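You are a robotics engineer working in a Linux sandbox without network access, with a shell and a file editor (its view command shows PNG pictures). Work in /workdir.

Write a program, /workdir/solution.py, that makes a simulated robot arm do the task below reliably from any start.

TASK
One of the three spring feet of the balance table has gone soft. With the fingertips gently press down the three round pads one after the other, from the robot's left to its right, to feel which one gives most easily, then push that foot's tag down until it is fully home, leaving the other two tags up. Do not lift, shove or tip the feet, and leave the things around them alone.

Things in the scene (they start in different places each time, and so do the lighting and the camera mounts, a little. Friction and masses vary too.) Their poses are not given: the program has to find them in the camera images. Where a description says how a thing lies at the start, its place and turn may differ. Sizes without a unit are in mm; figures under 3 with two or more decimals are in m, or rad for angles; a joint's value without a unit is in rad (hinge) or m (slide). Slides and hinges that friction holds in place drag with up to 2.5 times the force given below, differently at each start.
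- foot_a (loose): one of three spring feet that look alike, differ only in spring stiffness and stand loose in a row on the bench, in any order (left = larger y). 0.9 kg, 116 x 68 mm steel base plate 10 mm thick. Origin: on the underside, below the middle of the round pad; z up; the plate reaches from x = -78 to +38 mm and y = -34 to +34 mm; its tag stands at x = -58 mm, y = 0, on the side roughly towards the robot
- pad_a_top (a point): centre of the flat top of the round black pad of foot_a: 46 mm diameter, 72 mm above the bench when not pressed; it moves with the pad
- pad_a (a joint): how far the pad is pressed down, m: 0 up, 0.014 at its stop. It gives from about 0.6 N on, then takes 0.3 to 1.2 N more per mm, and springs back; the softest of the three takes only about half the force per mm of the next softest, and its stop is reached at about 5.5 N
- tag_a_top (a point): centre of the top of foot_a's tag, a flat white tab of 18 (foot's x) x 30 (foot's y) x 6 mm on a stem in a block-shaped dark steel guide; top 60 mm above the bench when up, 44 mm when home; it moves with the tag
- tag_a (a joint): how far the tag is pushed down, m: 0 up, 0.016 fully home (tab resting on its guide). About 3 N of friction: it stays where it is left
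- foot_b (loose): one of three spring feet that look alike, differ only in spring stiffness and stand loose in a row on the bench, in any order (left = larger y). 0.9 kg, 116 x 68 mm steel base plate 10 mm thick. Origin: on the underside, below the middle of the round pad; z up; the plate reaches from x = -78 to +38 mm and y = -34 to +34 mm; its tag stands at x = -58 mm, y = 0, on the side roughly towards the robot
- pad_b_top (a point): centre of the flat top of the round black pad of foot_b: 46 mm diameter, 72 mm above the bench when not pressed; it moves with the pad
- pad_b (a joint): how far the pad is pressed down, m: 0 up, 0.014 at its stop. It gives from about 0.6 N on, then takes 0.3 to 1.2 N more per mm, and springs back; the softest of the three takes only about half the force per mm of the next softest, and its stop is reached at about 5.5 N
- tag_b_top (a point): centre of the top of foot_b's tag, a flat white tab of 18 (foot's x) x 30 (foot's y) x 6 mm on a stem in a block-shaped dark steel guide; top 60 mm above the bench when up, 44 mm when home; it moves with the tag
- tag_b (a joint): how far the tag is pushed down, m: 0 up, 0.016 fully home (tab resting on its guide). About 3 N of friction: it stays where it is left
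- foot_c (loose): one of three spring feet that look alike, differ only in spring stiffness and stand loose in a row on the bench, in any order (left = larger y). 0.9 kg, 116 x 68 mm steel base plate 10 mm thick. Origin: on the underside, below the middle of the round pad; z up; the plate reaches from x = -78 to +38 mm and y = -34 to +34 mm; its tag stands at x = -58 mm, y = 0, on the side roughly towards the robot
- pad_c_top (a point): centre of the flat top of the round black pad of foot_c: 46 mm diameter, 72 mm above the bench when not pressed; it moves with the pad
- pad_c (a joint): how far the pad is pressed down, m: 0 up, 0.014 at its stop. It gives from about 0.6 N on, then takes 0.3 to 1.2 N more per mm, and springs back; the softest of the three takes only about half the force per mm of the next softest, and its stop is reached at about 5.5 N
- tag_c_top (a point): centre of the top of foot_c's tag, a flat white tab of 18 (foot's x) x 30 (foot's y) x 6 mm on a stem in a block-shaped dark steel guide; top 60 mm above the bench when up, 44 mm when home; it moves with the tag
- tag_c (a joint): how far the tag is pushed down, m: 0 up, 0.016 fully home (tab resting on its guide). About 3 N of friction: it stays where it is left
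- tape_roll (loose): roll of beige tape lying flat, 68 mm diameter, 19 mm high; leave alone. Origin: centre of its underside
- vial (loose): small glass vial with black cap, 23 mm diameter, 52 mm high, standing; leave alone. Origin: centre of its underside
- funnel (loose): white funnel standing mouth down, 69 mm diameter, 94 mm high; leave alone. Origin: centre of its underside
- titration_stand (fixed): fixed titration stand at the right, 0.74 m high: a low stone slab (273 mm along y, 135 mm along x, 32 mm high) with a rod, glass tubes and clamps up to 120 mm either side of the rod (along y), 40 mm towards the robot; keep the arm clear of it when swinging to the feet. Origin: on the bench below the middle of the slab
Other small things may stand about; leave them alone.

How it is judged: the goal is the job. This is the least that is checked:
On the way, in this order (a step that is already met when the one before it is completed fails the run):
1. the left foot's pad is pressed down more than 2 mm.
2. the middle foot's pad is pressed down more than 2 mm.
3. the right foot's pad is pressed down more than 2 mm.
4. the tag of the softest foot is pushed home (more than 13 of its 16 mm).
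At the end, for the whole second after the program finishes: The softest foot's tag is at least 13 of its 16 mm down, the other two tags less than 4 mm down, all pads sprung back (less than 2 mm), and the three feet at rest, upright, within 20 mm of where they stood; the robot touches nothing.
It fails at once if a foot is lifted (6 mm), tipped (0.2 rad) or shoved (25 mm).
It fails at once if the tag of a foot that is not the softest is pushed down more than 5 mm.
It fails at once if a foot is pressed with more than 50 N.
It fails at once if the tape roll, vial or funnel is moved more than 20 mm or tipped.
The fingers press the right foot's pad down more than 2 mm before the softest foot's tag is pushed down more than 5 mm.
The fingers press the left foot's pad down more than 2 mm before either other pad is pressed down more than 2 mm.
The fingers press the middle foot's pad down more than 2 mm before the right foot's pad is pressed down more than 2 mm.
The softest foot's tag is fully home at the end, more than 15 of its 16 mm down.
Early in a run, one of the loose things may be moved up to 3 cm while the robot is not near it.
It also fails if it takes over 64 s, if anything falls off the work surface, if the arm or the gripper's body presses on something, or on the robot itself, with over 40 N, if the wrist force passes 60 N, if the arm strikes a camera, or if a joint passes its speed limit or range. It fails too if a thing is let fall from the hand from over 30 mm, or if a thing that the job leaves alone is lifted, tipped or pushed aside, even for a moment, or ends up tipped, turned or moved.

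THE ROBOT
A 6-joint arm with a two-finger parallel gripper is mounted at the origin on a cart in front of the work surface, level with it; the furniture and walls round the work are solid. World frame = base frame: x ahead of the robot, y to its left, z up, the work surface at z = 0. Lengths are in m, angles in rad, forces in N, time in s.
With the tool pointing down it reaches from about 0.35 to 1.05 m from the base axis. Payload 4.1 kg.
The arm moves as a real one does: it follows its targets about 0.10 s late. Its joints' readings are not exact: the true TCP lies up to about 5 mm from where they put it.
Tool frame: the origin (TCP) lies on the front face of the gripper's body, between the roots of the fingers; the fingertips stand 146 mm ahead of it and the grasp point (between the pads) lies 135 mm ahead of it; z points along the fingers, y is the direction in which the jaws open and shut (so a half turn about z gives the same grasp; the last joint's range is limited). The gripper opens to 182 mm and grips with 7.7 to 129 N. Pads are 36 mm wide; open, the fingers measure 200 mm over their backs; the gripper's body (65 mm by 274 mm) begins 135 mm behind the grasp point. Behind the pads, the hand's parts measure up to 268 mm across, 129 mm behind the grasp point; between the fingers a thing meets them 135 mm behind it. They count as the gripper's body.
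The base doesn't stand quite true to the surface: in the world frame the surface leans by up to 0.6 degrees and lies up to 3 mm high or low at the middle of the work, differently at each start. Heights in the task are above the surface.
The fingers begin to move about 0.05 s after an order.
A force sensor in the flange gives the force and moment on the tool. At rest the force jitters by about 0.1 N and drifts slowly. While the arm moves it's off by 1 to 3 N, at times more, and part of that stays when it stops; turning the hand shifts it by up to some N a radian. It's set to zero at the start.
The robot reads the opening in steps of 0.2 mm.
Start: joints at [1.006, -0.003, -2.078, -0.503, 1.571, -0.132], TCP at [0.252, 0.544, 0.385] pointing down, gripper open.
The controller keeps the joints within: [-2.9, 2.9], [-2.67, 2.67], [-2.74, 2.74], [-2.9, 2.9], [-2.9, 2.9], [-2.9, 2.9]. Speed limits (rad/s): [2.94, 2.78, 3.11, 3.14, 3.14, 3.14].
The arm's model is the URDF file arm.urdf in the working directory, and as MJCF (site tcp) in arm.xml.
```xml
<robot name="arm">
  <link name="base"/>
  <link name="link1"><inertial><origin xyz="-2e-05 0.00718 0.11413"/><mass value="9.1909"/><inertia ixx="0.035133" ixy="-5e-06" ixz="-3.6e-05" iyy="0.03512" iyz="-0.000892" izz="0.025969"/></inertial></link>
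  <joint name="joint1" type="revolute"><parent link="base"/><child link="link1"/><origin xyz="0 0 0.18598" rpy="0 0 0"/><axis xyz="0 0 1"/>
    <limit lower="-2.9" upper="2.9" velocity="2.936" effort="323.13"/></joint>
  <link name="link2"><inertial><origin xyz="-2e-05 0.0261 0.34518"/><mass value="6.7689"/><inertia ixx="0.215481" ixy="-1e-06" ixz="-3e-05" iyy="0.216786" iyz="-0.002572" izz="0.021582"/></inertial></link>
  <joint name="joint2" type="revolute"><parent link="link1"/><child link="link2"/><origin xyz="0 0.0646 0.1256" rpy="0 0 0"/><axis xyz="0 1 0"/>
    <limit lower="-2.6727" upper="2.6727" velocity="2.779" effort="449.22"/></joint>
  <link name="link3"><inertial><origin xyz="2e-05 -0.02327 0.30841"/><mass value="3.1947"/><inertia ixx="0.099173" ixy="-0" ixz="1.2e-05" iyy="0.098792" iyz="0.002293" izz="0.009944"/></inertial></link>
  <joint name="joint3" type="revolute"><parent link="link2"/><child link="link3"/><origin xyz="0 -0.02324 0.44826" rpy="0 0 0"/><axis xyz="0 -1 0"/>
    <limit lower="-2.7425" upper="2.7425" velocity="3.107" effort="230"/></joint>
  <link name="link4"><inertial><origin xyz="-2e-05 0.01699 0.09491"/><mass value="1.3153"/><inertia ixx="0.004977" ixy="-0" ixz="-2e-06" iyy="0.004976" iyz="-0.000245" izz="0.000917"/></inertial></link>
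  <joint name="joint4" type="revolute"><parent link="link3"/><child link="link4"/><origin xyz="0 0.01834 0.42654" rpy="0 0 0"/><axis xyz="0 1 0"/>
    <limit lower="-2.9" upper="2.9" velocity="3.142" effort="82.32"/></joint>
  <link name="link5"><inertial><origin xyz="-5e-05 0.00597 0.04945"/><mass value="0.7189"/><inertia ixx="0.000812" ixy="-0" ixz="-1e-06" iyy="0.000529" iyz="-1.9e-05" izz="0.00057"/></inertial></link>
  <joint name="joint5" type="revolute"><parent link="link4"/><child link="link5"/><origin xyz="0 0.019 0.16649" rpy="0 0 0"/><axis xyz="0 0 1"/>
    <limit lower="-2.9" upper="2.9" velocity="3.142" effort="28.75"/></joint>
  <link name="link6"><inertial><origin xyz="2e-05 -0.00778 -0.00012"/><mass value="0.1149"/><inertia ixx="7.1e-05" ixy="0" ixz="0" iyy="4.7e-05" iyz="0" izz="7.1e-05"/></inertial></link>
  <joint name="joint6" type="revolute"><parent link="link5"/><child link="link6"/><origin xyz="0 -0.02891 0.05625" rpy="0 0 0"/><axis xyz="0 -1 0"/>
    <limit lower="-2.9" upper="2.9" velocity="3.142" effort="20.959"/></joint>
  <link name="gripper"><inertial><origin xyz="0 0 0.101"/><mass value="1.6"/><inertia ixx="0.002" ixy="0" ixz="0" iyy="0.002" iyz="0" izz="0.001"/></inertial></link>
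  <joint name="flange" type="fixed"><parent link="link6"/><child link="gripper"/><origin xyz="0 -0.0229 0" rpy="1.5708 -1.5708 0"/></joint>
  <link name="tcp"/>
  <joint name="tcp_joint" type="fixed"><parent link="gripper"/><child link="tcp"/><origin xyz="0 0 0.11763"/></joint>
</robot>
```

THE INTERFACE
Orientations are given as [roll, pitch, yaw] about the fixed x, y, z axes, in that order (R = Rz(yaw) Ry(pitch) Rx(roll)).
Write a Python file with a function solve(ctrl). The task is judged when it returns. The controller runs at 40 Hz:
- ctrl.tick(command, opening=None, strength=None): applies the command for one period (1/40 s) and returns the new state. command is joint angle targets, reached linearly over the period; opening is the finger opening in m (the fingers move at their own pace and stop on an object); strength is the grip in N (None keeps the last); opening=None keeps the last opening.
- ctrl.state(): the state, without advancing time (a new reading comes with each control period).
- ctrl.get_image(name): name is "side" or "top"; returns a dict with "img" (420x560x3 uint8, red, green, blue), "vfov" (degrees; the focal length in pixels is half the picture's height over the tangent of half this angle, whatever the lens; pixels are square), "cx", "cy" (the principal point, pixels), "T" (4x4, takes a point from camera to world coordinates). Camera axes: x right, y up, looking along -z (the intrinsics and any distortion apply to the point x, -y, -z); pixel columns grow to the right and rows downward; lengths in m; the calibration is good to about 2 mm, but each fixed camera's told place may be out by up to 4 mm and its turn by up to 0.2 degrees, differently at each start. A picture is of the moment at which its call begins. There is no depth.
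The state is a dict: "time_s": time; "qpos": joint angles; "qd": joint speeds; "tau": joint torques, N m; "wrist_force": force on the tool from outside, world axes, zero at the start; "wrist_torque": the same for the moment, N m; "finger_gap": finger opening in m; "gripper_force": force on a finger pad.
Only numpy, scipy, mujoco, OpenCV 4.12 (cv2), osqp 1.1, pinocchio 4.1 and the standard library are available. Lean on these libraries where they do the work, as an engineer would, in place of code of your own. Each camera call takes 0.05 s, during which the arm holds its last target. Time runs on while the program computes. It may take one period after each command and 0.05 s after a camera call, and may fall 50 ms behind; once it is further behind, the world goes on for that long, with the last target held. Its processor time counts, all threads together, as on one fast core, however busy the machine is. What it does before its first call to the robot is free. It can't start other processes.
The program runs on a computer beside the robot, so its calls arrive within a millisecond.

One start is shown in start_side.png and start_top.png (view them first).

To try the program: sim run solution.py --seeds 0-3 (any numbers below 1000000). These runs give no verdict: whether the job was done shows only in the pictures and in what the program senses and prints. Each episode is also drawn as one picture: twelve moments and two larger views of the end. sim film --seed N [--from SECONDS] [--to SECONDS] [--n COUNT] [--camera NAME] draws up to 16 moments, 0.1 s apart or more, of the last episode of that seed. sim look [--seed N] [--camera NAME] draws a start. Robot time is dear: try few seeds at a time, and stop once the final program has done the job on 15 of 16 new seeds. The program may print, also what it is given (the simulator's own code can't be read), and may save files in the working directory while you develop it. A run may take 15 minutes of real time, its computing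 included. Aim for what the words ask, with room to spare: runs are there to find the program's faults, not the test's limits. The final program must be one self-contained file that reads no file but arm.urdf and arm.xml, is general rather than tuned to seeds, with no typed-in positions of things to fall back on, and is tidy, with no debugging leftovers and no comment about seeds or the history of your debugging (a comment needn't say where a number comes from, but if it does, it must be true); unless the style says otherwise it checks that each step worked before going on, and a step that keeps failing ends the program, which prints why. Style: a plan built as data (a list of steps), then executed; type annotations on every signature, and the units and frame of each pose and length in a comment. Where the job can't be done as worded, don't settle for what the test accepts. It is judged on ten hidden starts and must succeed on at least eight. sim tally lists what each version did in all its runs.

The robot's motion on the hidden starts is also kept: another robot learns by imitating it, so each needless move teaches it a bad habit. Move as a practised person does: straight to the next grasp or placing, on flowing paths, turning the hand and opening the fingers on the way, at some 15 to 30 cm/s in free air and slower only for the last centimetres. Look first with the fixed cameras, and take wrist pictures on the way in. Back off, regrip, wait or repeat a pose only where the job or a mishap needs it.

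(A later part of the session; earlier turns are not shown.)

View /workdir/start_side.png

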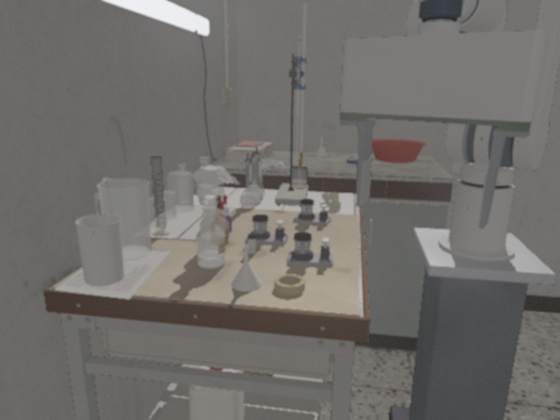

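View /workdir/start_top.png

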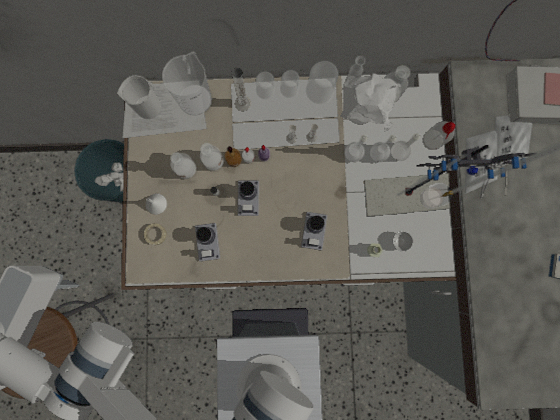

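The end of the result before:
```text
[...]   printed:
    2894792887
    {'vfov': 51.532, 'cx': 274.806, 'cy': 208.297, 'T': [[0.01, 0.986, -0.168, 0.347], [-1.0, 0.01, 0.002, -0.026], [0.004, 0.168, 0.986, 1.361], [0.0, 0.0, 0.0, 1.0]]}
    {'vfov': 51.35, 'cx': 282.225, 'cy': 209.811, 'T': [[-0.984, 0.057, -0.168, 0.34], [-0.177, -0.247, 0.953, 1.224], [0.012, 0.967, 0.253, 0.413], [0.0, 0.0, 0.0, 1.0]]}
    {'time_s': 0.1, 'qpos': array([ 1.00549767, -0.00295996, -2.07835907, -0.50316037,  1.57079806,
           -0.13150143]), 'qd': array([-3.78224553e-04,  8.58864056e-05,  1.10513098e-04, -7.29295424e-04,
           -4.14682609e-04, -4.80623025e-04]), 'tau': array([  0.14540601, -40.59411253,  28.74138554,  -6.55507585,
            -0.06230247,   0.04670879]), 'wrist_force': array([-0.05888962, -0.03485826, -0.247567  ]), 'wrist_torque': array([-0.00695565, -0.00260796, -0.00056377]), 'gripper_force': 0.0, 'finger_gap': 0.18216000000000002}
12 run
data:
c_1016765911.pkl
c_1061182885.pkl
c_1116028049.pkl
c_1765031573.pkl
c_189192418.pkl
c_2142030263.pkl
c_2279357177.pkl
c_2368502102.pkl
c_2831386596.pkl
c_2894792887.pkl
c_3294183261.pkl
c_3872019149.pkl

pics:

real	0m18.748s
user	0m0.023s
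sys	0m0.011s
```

```bash
cd /workdir; cat > v.py <<'E'
import pickle,glob,cv2,numpy as np
fs=sorted(glob.glob('data/c_*.pkl'))
T=[];S=[]
for f in fs:
    d=pickle.load(open(f,'rb'))
    T.append(cv2.resize(d['top']['img'][110:300,110:420,::-1],None,fx=2,fy=2,interpolation=cv2.INTER_CUBIC))
    S.append(cv2.resize(d['side']['img'][150:310,170:390,::-1],None,fx=2.8,fy=2.8,interpolation=cv2.INTER_CUBIC))
for n,L in(('z1',T),('z2',S)):
    cv2.imwrite(n+'.png',np.vstack([np.hstack(L[i:i+3]) for i in range(0,12,3)]))
print(d['top'].keys())
E
python v.py
```

View /workdir/z1.png

View /workdir/z2.png

```text
dict_keys(['img', 'vfov', 'cx', 'cy', 'T'])
```

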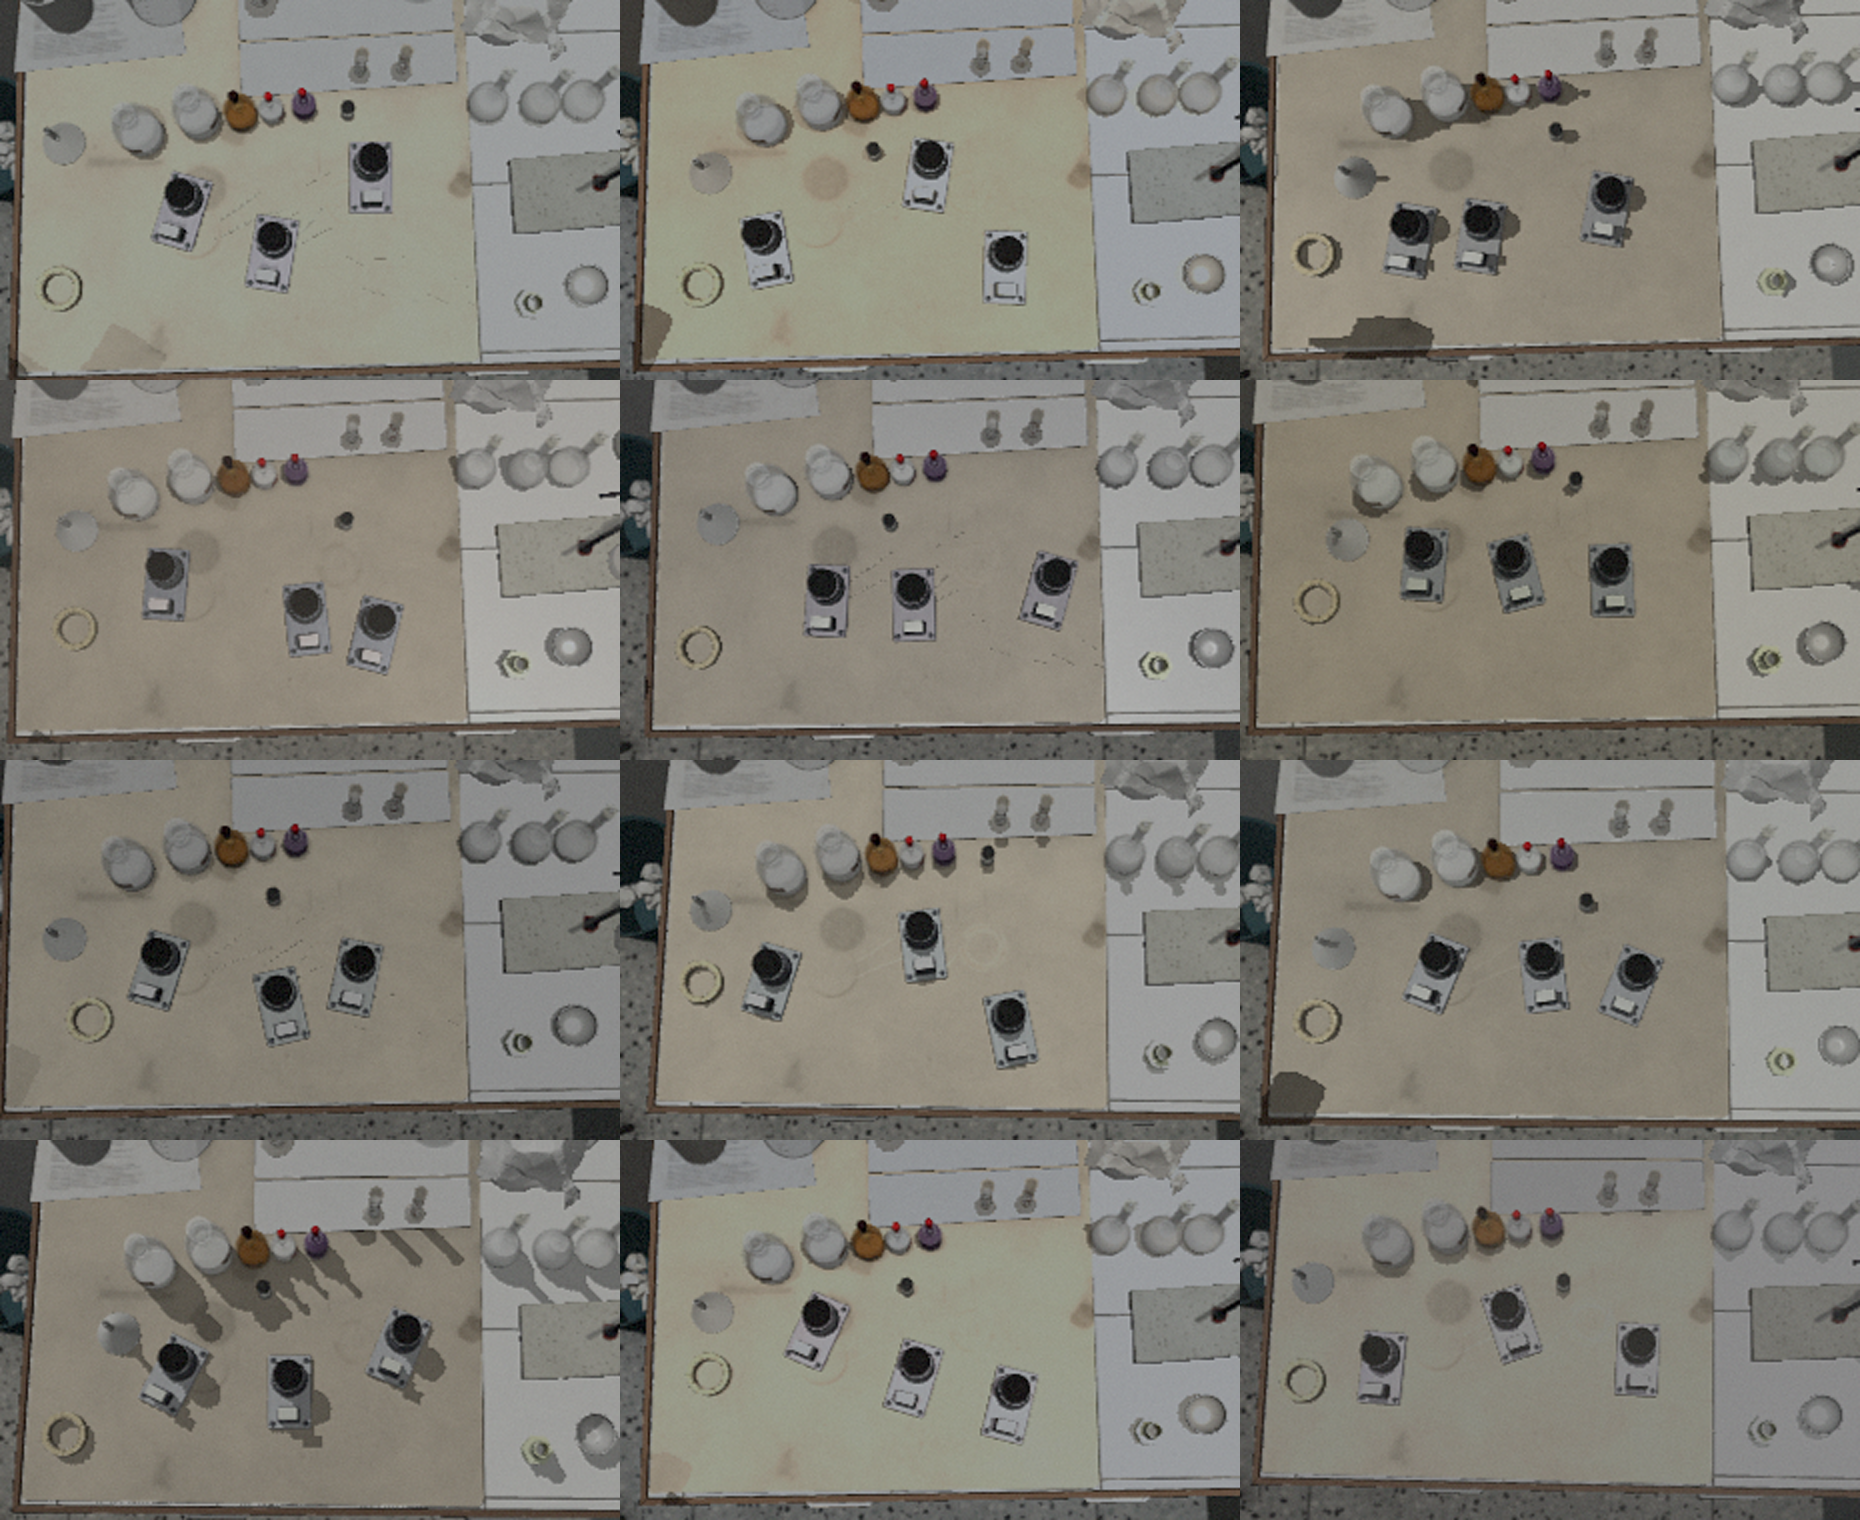

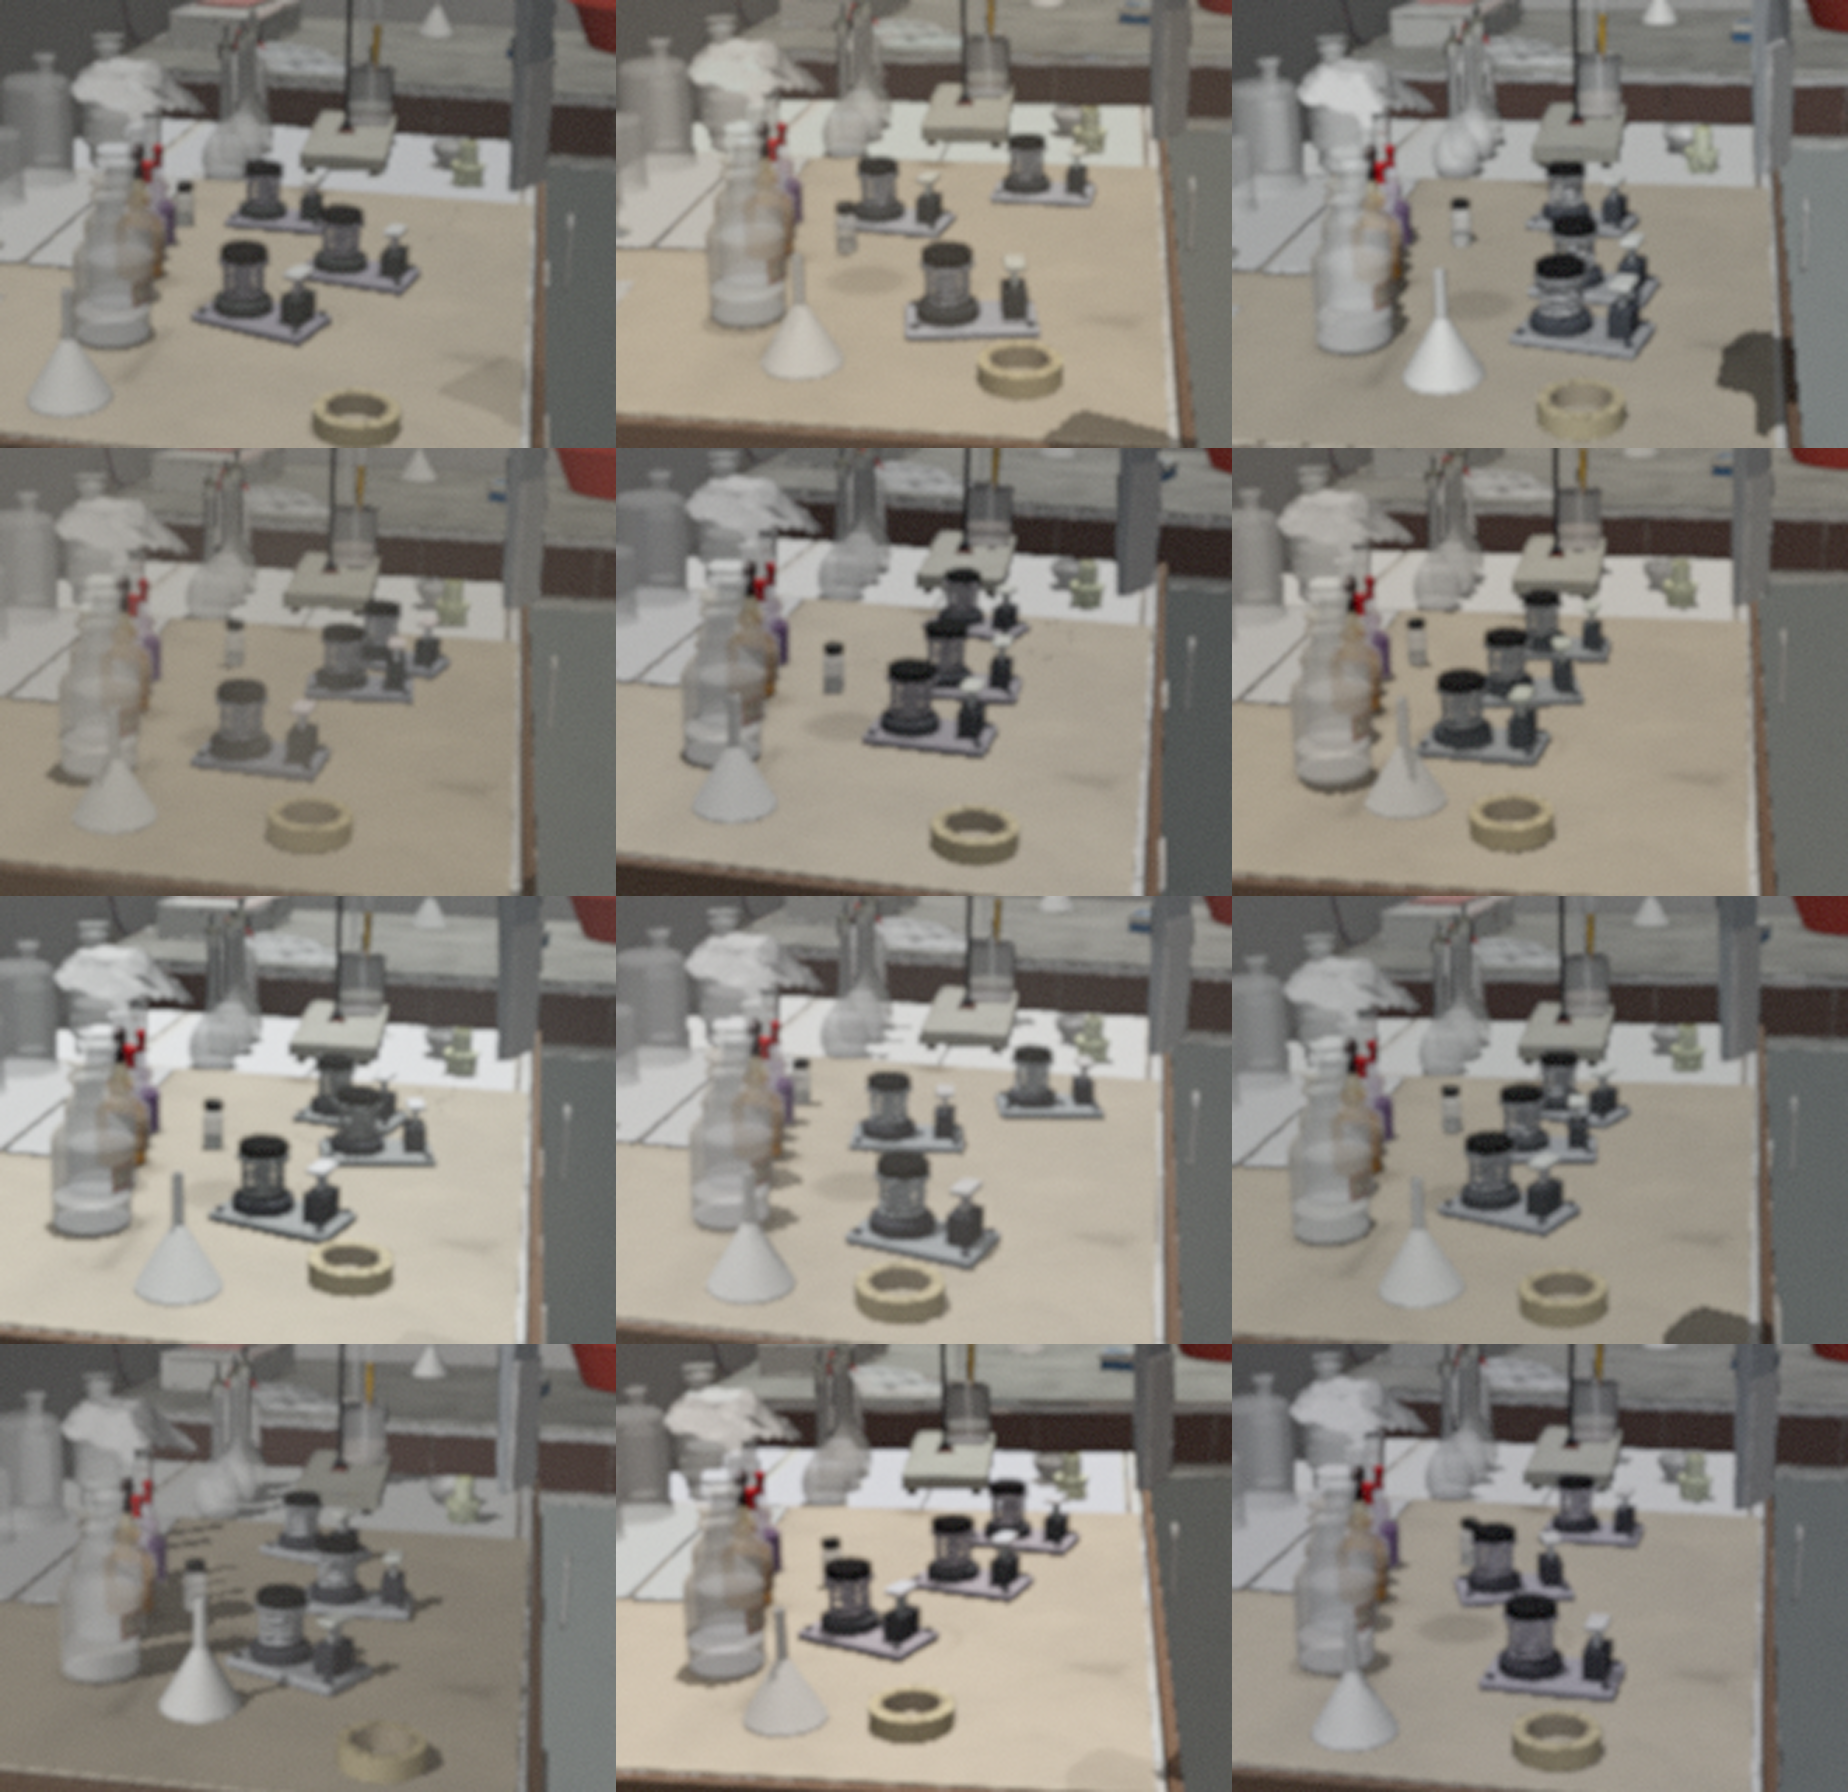

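```bash
cd /workdir; cat > v2.py <<'E'
import pickle,glob,cv2,numpy as np,mujoco
from scipy.spatial.transform import Rotation as Ro
m=mujoco.MjModel.from_xml_path('arm.xml');d=mujoco.MjData(m)
d.qpos[:]=[1.0055,-0.003,-2.078,-0.503,1.571,-0.1315];mujoco.mj_kinematics(m,d)
print(d.site_xpos,d.site_xmat.reshape(3,3).round(3))
D=pickle.load(open('data/c_2831386596.pkl','rb'))
def proj(c,P):
    f=210/np.tan(np.radians(c['vfov'])/2);T=np.array(c['T']);p=(np.array(P)-T[:3,3])@T[:3,:3]
    return np.stack([c['cx']+f*p[...,0]/-p[...,2],c['cy']-f*p[...,1]/-p[...,2]],-1)
def ray(c,u,v):
    f=210/np.tan(np.radians(c['vfov'])/2);T=np.array(c['T']);return T[:3,3],T[:3,:3]@[(u-c['cx'])/f,-(v-c['cy'])/f,-1]
def tri(a,b):
    o1,d1=ray(D['top'],*a);o2,d2=ray(D['side'],*b)
    t=np.linalg.lstsq(np.c_[d1,-d2],o2-o1,rcond=None)[0];return (o1+t[0]*d1).round(3),(o2+t[1]*d2).round(3)
print(np.abs(cv2.imread('start_top.png')[...,::-1].astype(int)-D['top']['img']).mean())
if __name__=='__main__':
  cv2.imwrite('z1.png',cv2.resize(D['top']['img'][60:300,120:560,::-1],None,fx=4,fy=4,interpolation=cv2.INTER_CUBIC))
  cv2.imwrite('z2.png',cv2.resize(D['side']['img'][20:320,140:560,::-1],None,fx=4,fy=4,interpolation=cv2.INTER_CUBIC))
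E
python v2.py
```

View /workdir/z1.png

View /workdir/z2.png

```text
[[0.25204886 0.54431773 0.38406411]] [[ 0.42   0.907 -0.001]
 [ 0.907 -0.42  -0.001]
 [-0.001 -0.    -1.   ]]
20.202236394557822
```

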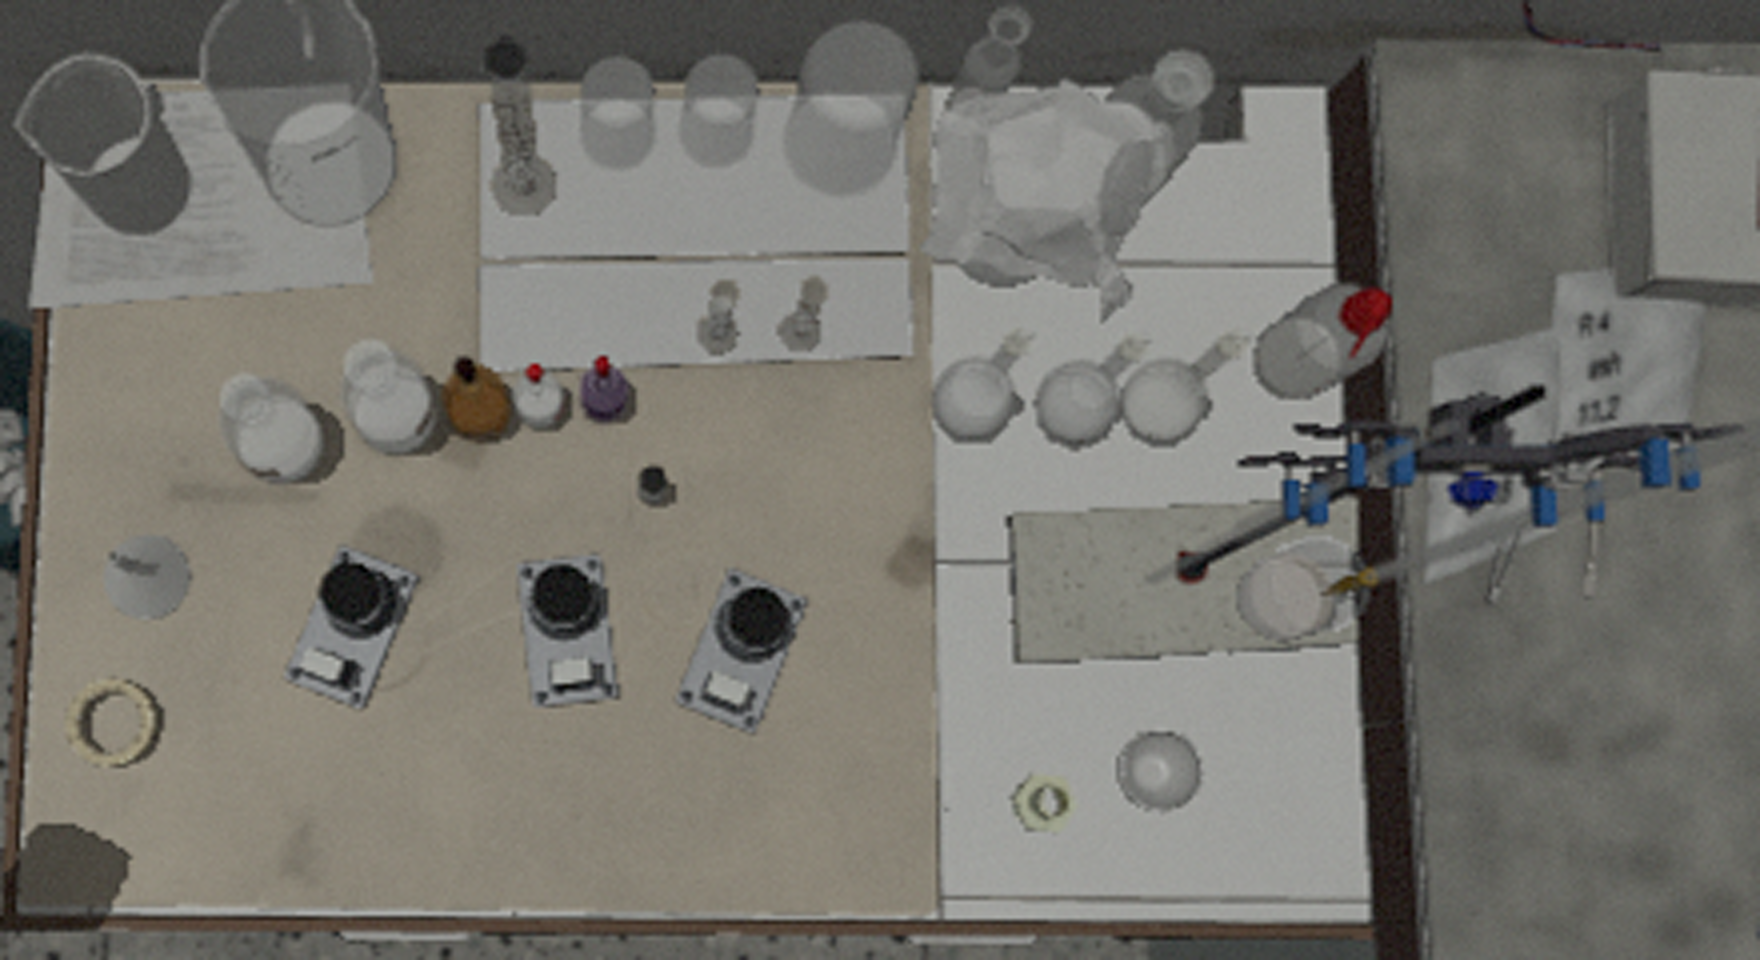

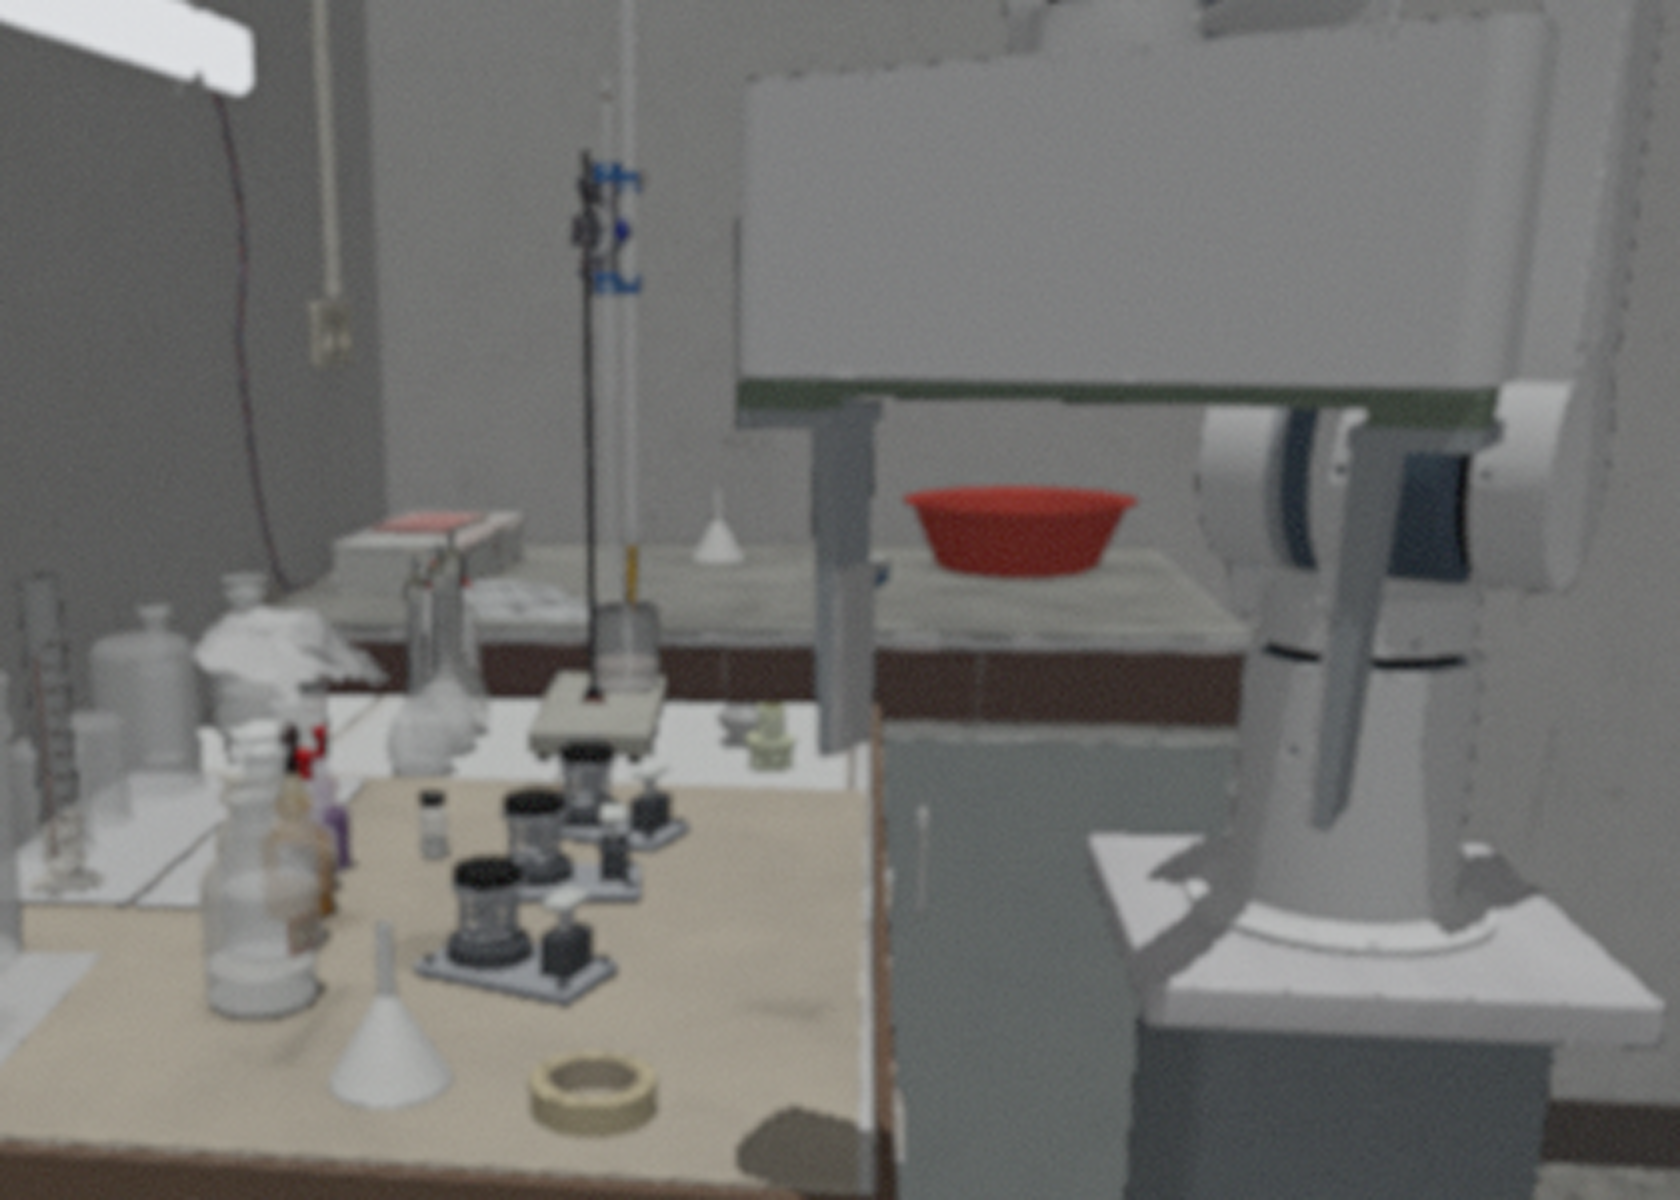

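```bash
cd /workdir; cat > v3.py <<'E'
from v2 import *
t=lambda x,y:(120+x/4,60+y/4); s=lambda x,y:(140+x/4,20+y/4)
print('bottle',tri(t(243,397),s(256,728)))
print('rod base',tri(t(1190,566),s(594,694)))
print('rod top',tri(t(1540,392),s(587,153)))
print('clamp',tri(t(1292,495),s(625,283)))
print('pad L',tri(t(352,592),s(487,868)))
print('pad M',tri(t(562,594),s(534,799)))
print('pad R',tri(t(762,615),s(587,750)))
print('funnel',tri(t(115,557),s(383,922)))
print('flask',tri(t(1020,340),s(418,560)))
E
python v3.py
cat > vision.py <<'E'
from __future__ import annotations
from dataclasses import dataclass
import cv2, numpy as np
PAD_RADIUS=0.023; PAD_TOP=0.072; TAG_X=-0.058; TAG_TOP=0.06
class Picture:
    def __init__(self, shot):
        self.rgb=np.asarray(shot['img'],np.float32)
        self.focal=self.rgb.shape[0]/2/np.tan(np.radians(shot['vfov'])/2)
        self.centre=np.array([shot['cx'],shot['cy']])
        T=np.asarray(shot['T']); self.rot,self.eye=T[:3,:3],T[:3,3]
    def project(self,p):
        c=(p-self.eye)@self.rot
        return self.centre+self.focal*c[...,:2]*[1,-1]/-c[...,2:]
    def slopes(self,px):
        xy=(px-self.centre)*[1,-1]/self.focal
        r=np.c_[xy,-np.ones(len(xy))]@self.rot.T
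        return r[:,:2]/r[:,2:]
# (cx, hx, hy, z0, z1); hy=0 -> cylinder
PARTS=[[-0.020,0.058,0.034,0.0,0.010],[0,0.029,0,0.010,0.022],[0,0.020,0,0.022,0.062],[-0.058,0.011,0.018,0.010,0.038],[-0.058,0.009,0.015,0.057,0.060],[0,0.023,0,0.063,0.072]]
BLUR=0.004
def render(pic,sl,pose,parts=PARTS,blur=None):
    blur=blur or BLUR
    c,s=np.cos(pose[2]),np.sin(pose[2]);R=np.array([[c,-s],[s,c]])
    d=sl@R; o=(pic.eye[:2]-pose[:2])@R-d*pic.eye[2]
    free=np.ones(len(sl));cols=[]
    for cx,hx,hy,z0,z1 in parts[::-1]:
        z=np.linspace(z0,z1,2+int((z1-z0)/0.015))[:,None]
        x=o[:,0]+z*d[:,0]-cx;y=o[:,1]+z*d[:,1]
        out=(np.maximum(abs(x)-hx,abs(y)-hy) if hy else np.hypot(x,y)-hx).min(0)
        cov=np.clip(0.5-out/blur,0,1)
        cols.append(cov*free);free=free*(1-cov)
    return np.stack(cols+[free],1)
def patch(pic,pose,margin=0.006):
    c,s=np.cos(pose[2]),np.sin(pose[2])
    xy=np.array([[x,y] for x in(-0.078-margin,0.038+margin) for y in(-0.034-margin,0.034+margin)])@np.array([[c,s],[-s,c]])+pose[:2]
    hull=cv2.convexHull(np.round(pic.project(np.c_[xy,np.full(4,0.01)])).astype(np.int32))
    m=np.zeros(pic.rgb.shape[:2],np.uint8);cv2.fillConvexPoly(m,hull,1)
    px=cv2.findNonZero(m)[:,0]
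    return pic.slopes(px),pic.rgb[px[:,1],px[:,0]]
def resid(pic,sl,rgb,pose,parts=PARTS,blur=None):
    A=render(pic,sl,pose,parts,blur)
    col=np.linalg.solve(A.T@A+1e-3*np.eye(A.shape[1]),A.T@rgb)
    return (A@col-rgb).ravel(),col
def refine(pic,pose,parts=PARTS):
    pose=np.array(pose,float)
    for it in range(8):
        if it%4==0: sl,rgb=patch(pic,pose)
        r,col=resid(pic,sl,rgb,pose,parts)
        h=np.array([1e-3,1e-3,0.02])
        J=np.stack([resid(pic,sl,rgb,pose+e,parts)[0]-resid(pic,sl,rgb,pose-e,parts)[0] for e in np.diag(h)/2],1)
        pose-=h*np.linalg.lstsq(J,r,rcond=None)[0]
    r,col=resid(pic,sl,rgb,pose,parts)
    return pose,1-np.mean(r**2)/rgb.var(0).mean(),col
def cands(pic):
    g=0.003;xs=np.arange(0.3,0.9,g);ys=np.arange(-0.5,0.5,g)
    X,Y=np.meshgrid(xs,ys,indexing='ij')
    uv=pic.project(np.stack([X,Y,np.full_like(X,PAD_TOP)],-1)).astype(np.float32)
    im=np.log(cv2.remap(pic.rgb.max(2),uv,None,cv2.INTER_LINEAR)+20)
    a=np.arange(-14,15)*g;r=np.hypot(*np.meshgrid(a,a))
    disc=r<PAD_RADIUS;ring=(r>0.032)&(r<0.042)
    resp=cv2.filter2D(im,-1,ring/ring.sum()-disc/disc.sum())
    out=[]
    for k in range(6):
        i,j=np.unravel_index(resp.argmax(),resp.shape);out.append((xs[i],ys[j],resp[i,j]));cv2.circle(resp,(int(j),int(i)),17,-9,-1)
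    return out
def detect(pic,parts=PARTS):
    res=[]
    for x,y,sc in cands(pic):
        best=[]
        for yaw in np.arange(-0.9,0.91,0.15):
            p=np.array([x,y,yaw]);sl,rgb=patch(pic,p);r,_=resid(pic,sl,rgb,p,parts,0.008);best.append((np.mean(r**2)/rgb.var(0).mean(),yaw))
        res.append((*refine(pic,[x,y,min(best)[1]],parts),sc))
    return res
E
cat > t.py <<'E'
from vision import *
import pickle,glob,time
from scipy.optimize import least_squares
np.set_printoptions(precision=3,suppress=True,linewidth=170)
F=[]
for f in sorted(glob.glob('data/c_*.pkl')):
    pic=Picture(pickle.load(open(f,'rb'))['top']);t=time.time();R=detect(pic);print(f,round(time.time()-t,2))
    for p,q,col,sc in R: print('  ',p,round(q,2),round(float(sc),2),col.mean(1).round())
    F+=[(pic,r[0]) for r in R[:3]]
idx=[(1,1),(1,4),(2,1),(3,1),(3,2),(3,4),(5,3)]
P=[patch(*f) for f in F]
def mk(v):
    parts=[list(p) for p in PARTS]
    for (i,j),a in zip(idx,v): parts[i][j]=a
    return parts
s=least_squares(lambda v:np.concatenate([resid(f[0],*p,f[1],mk(v),v[-1])[0] for f,p in zip(F,P)]),[PARTS[i][j] for i,j in idx]+[0.004],diff_step=0.02,max_nfev=15)
print((s.x*1000).round(1))
E
OMP_NUM_THREADS=1 python t.py
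```

```text
[[0.25204886 0.54431773 0.38406411]] [[ 0.42   0.907 -0.001]
 [ 0.907 -0.42  -0.001]
 [-0.001 -0.    -1.   ]]
20.202236394557822
bottle (array([0.692, 0.249, 0.171]), array([0.69 , 0.248, 0.171]))
rod base (array([ 0.596, -0.466,  0.027]), array([ 0.592, -0.466,  0.027]))
rod top (array([ 0.598, -0.472,  0.542]), array([ 0.593, -0.473,  0.541]))
clamp (array([ 0.57 , -0.392,  0.428]), array([ 0.548, -0.395,  0.424]))
pad L (array([0.568, 0.184, 0.065]), array([0.564, 0.184, 0.065]))
pad M (array([0.567, 0.025, 0.064]), array([0.563, 0.024, 0.064]))
pad R (array([ 0.552, -0.128,  0.061]), array([ 0.547, -0.128,  0.06 ]))
funnel (array([0.589, 0.358, 0.093]), array([0.585, 0.357, 0.092]))
flask (array([ 0.73 , -0.301,  0.187]), array([ 0.726, -0.302,  0.186]))
data/c_1016765911.pkl 0.2
   [0.516 0.048 0.97 ] 0.91 1.17 [ 27. 150. 151. 205.  64. 147. 143.]
   [ 0.632 -0.108  0.895] 0.91 1.15 [ 27. 151. 148.  85.  59. 146. 144.]
   [0.587 0.187 1.044] 0.89 1.12 [ 27. 144. 148.  83.  53. 140. 143.]
   [ 0.611  0.491 -0.707] 0.63 0.7 [ 21.  91.  89.  40.  55.  77. 103.]
   [ 0.687  0.492 -0.326] 0.45 0.64 [ 26.  29.  18. 122. 119.  76.  35.]
   [0.733 0.458 0.293] 0.61 0.49 [ 20.  84. 121.  57. 108. 132. 114.]
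data/c_1061182885.pkl 0.19
   [ 0.475 -0.126  0.871] 0.9 1.16 [ 28. 150. 150. 198.  74. 151. 145.]
   [ 0.628 -0.01   0.872] 0.89 1.13 [ 30. 148. 145. 104.  61. 149. 145.]
   [ 0.513  0.256 -0.742] 0.88 1.12 [ 30. 149. 149.  83.  52. 152. 144.]
   [ 0.604  0.496 -0.748] 0.56 0.76 [21. 94. 93. 41. 56. 77. 96.]
   [ 0.68   0.498 -0.304] 0.44 0.73 [ 28.  26.  17. 127. 119.  76.  42.]
   [ 0.718 -0.006 -0.812] 0.53 0.52 [ 73. 145. 149. 146. 147. 138. 132.]
data/c_1116028049.pkl 0.19
   [ 0.517  0.222 -0.786] 0.72 1.08 [ 22. 140. 151.  44.  44. 121. 119.]
   [ 0.52   0.108 -0.222] 0.74 1.05 [ 23. 166.  36.  58.  52. 109. 123.]
   [ 0.557 -0.096  0.826] 0.73 1.03 [ 23. 130. 129. 113.  55. 108. 121.]
   [ 0.613  0.49  -0.377] 0.62 0.75 [23. 96. 97. 42. 54. 86. 96.]
   [0.691 0.499 0.129] 0.4 0.71 [ 21.  39.  45. 118. 103.  73.  46.]
   [0.734 0.462 0.313] 0.6 0.49 [ 18.  68. 114.  52. 101. 123. 114.]
data/c_1765031573.pkl 0.19
   [ 0.514 -0.01  -0.856] 0.85 0.75 [ 47. 138. 133. 170.  73. 129. 132.]
   [ 0.486 -0.126  0.917] 0.89 0.75 [ 48. 141. 144. 152.  68. 134. 136.]
   [ 0.577  0.21  -0.098] 0.9 0.68 [ 47. 161.  64.  85.  72. 116. 131.]
   [0.689 0.499 0.14 ] 0.48 0.52 [ 42.  49.  54. 123. 118.  88.  54.]
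   [ 0.298 -0.444  0.14 ] 0.2 0.45 [62. 58. 56. 65. 95. 97. 99.]
   [ 0.721 -0.001  0.794] 0.78 0.44 [ 79. 138. 139. 134. 134. 135. 139.]
data/c_189192418.pkl 0.2
   [ 0.532  0.03  -0.885] 0.87 1.08 [ 28. 134. 128. 111.  65. 132. 129.]
   [ 0.552 -0.192  0.955] 0.88 1.05 [ 29. 135. 137.  81.  58. 130. 134.]
   [ 0.541  0.167 -0.967] 0.86 1.03 [ 28. 136. 132.  86.  49. 132. 126.]
   [ 0.611  0.487 -0.437] 0.62 0.57 [25. 80. 91. 43. 54. 79. 93.]
   [ 0.688  0.493 -0.312] 0.48 0.53 [ 28.  31.  20. 108. 109.  72.  32.]
   [ 0.291 -0.46  -1.115] 0.31 0.49 [49. 82. 85. 50. 57. 87. 96.]
data/c_2142030263.pkl 0.19
   [ 0.571  0.053 -0.842] 0.89 1.05 [ 23. 124. 127.  87.  46. 115. 120.]
   [ 0.557 -0.102  0.775] 0.83 1.03 [ 24. 127. 116.  66.  45. 115. 120.]
   [0.588 0.19  0.847] 0.83 1.0 [ 25. 115. 123.  63.  48. 112. 115.]
   [ 0.686  0.497 -0.217] 0.44 0.62 [ 29.  35.  29. 114. 109.  73.  39.]
   [ 0.715  0.003 -0.261] 0.69 0.55 [ 64. 127. 125. 102. 122. 125. 122.]
   [ 0.61   0.49  -0.526] 0.6 0.53 [30. 82. 90. 40. 51. 79. 92.]
data/c_2279357177.pkl 0.2
   [ 0.495  0.026 -0.923] 0.91 1.18 [ 19. 127. 129. 153.  55. 122. 121.]
   [ 0.539 -0.098  0.895] 0.91 1.18 [ 19. 129. 128.  90.  48. 122. 122.]
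   [0.555 0.207 1.026] 0.9 1.14 [ 19. 126. 125.  52.  45. 117. 121.]
   [0.693 0.501 0.172] 0.43 0.71 [ 19.  33.  38. 103.  99.  69.  39.]
   [ 0.615  0.49  -0.411] 0.61 0.67 [20. 80. 81. 34. 43. 72. 84.]
   [ 0.294 -0.44  -1.121] 0.4 0.58 [34. 74. 80. 33. 60. 80. 83.]
data/c_2368502102.pkl 0.19
   [ 0.471 -0.108 -0.942] 0.88 1.1 [ 27. 141. 142. 127.  54. 136. 137.]
   [ 0.606  0.032 -0.987] 0.9 1.07 [ 28. 142. 145.  54.  45. 136. 140.]
   [0.544 0.266 0.975] 0.86 1.03 [ 27. 141. 145.  61.  44. 133. 137.]
   [ 0.685  0.494 -0.321] 0.46 0.66 [ 25.  33.  21. 123. 112.  74.  36.]
   [ 0.609  0.489 -0.528] 0.62 0.62 [26. 86. 91. 40. 51. 81. 96.]
   [ 0.295 -0.449 -1.239] 0.41 0.6 [40. 92. 96. 38. 70. 90. 92.]
data/c_2831386596.pkl 0.18
   [ 0.55  -0.123  0.903] 0.91 1.07 [ 27. 128. 131. 117.  59. 125. 126.]
   [ 0.567  0.025 -0.728] 0.86 1.07 [ 27. 128. 132. 100.  53. 128. 125.]
   [0.569 0.186 0.905] 0.85 1.0 [ 27. 127. 126.  70.  46. 124. 125.]
   [0.692 0.5   0.15 ] 0.45 0.62 [ 29.  39.  45. 117. 109.  79.  47.]
   [ 0.616  0.497 -0.743] 0.56 0.55 [28. 89. 90. 44. 56. 75. 93.]
   [ 0.722 -0.008 -0.261] 0.61 0.45 [ 68. 129. 128. 127. 127. 126. 118.]
data/c_2894792887.pkl 0.21
   [ 0.511  0.034 -0.879] 0.83 1.05 [ 23. 126. 127.  85.  51. 122. 118.]
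   [0.534 0.206 0.8  ] 0.78 1.04 [ 24.  81.  76.  54.  50. 110. 119.]
   [ 0.581 -0.144  0.652] 0.77 1.03 [ 24.  83.  77.  67.  54. 110. 118.]
   [ 0.599  0.488 -0.396] 0.62 0.64 [22. 85. 94. 42. 54. 81. 95.]
   [ 0.674  0.492 -0.248] 0.45 0.58 [ 26.  22.  18. 114. 101.  70.  37.]
   [0.72  0.453 0.231] 0.57 0.42 [ 22.  74. 105.  59. 103. 117. 105.]
data/c_3294183261.pkl 0.23
   [ 0.476 -0.131  0.681] 0.9 1.18 [ 26. 150. 145. 175.  64. 148. 145.]
   [0.521 0.02  0.83 ] 0.9 1.17 [ 27. 149. 147. 164.  70. 147. 144.]
   [0.6   0.173 0.975] 0.9 1.13 [ 28. 142. 148.  87.  60. 142. 145.]
   [ 0.606  0.495 -0.753] 0.57 0.7 [21. 92. 90. 40. 52. 74. 94.]
   [ 0.683  0.496 -0.254] 0.43 0.68 [ 27.  35.  21. 123. 116.  75.  42.]
   [ 0.288 -0.446 -0.978] 0.46 0.54 [ 35.  83.  90.  32.  70.  89. 103.]
data/c_3872019149.pkl 0.18
   [0.518 0.261 1.004] 0.85 0.75 [ 44. 127. 134.  79.  58. 130. 126.]
   [ 0.593  0.062 -0.748] 0.9 0.72 [ 47. 132. 131.  74.  62. 130. 128.]
   [ 0.541 -0.149  0.916] 0.91 0.71 [ 49. 134. 132.  84.  64. 132. 131.]
   [ 0.686  0.492 -0.322] 0.44 0.54 [ 27.  32.  23. 104. 104.  69.  35.]
   [ 0.609  0.487 -0.533] 0.63 0.53 [26. 75. 78. 39. 50. 71. 86.]
   [ 0.289 -0.464 -1.111] 0.39 0.42 [47. 75. 80. 47. 56. 78. 88.]
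[28.4  9.9 20.3 11.1 19.  36.8 70.8  4.7]
```

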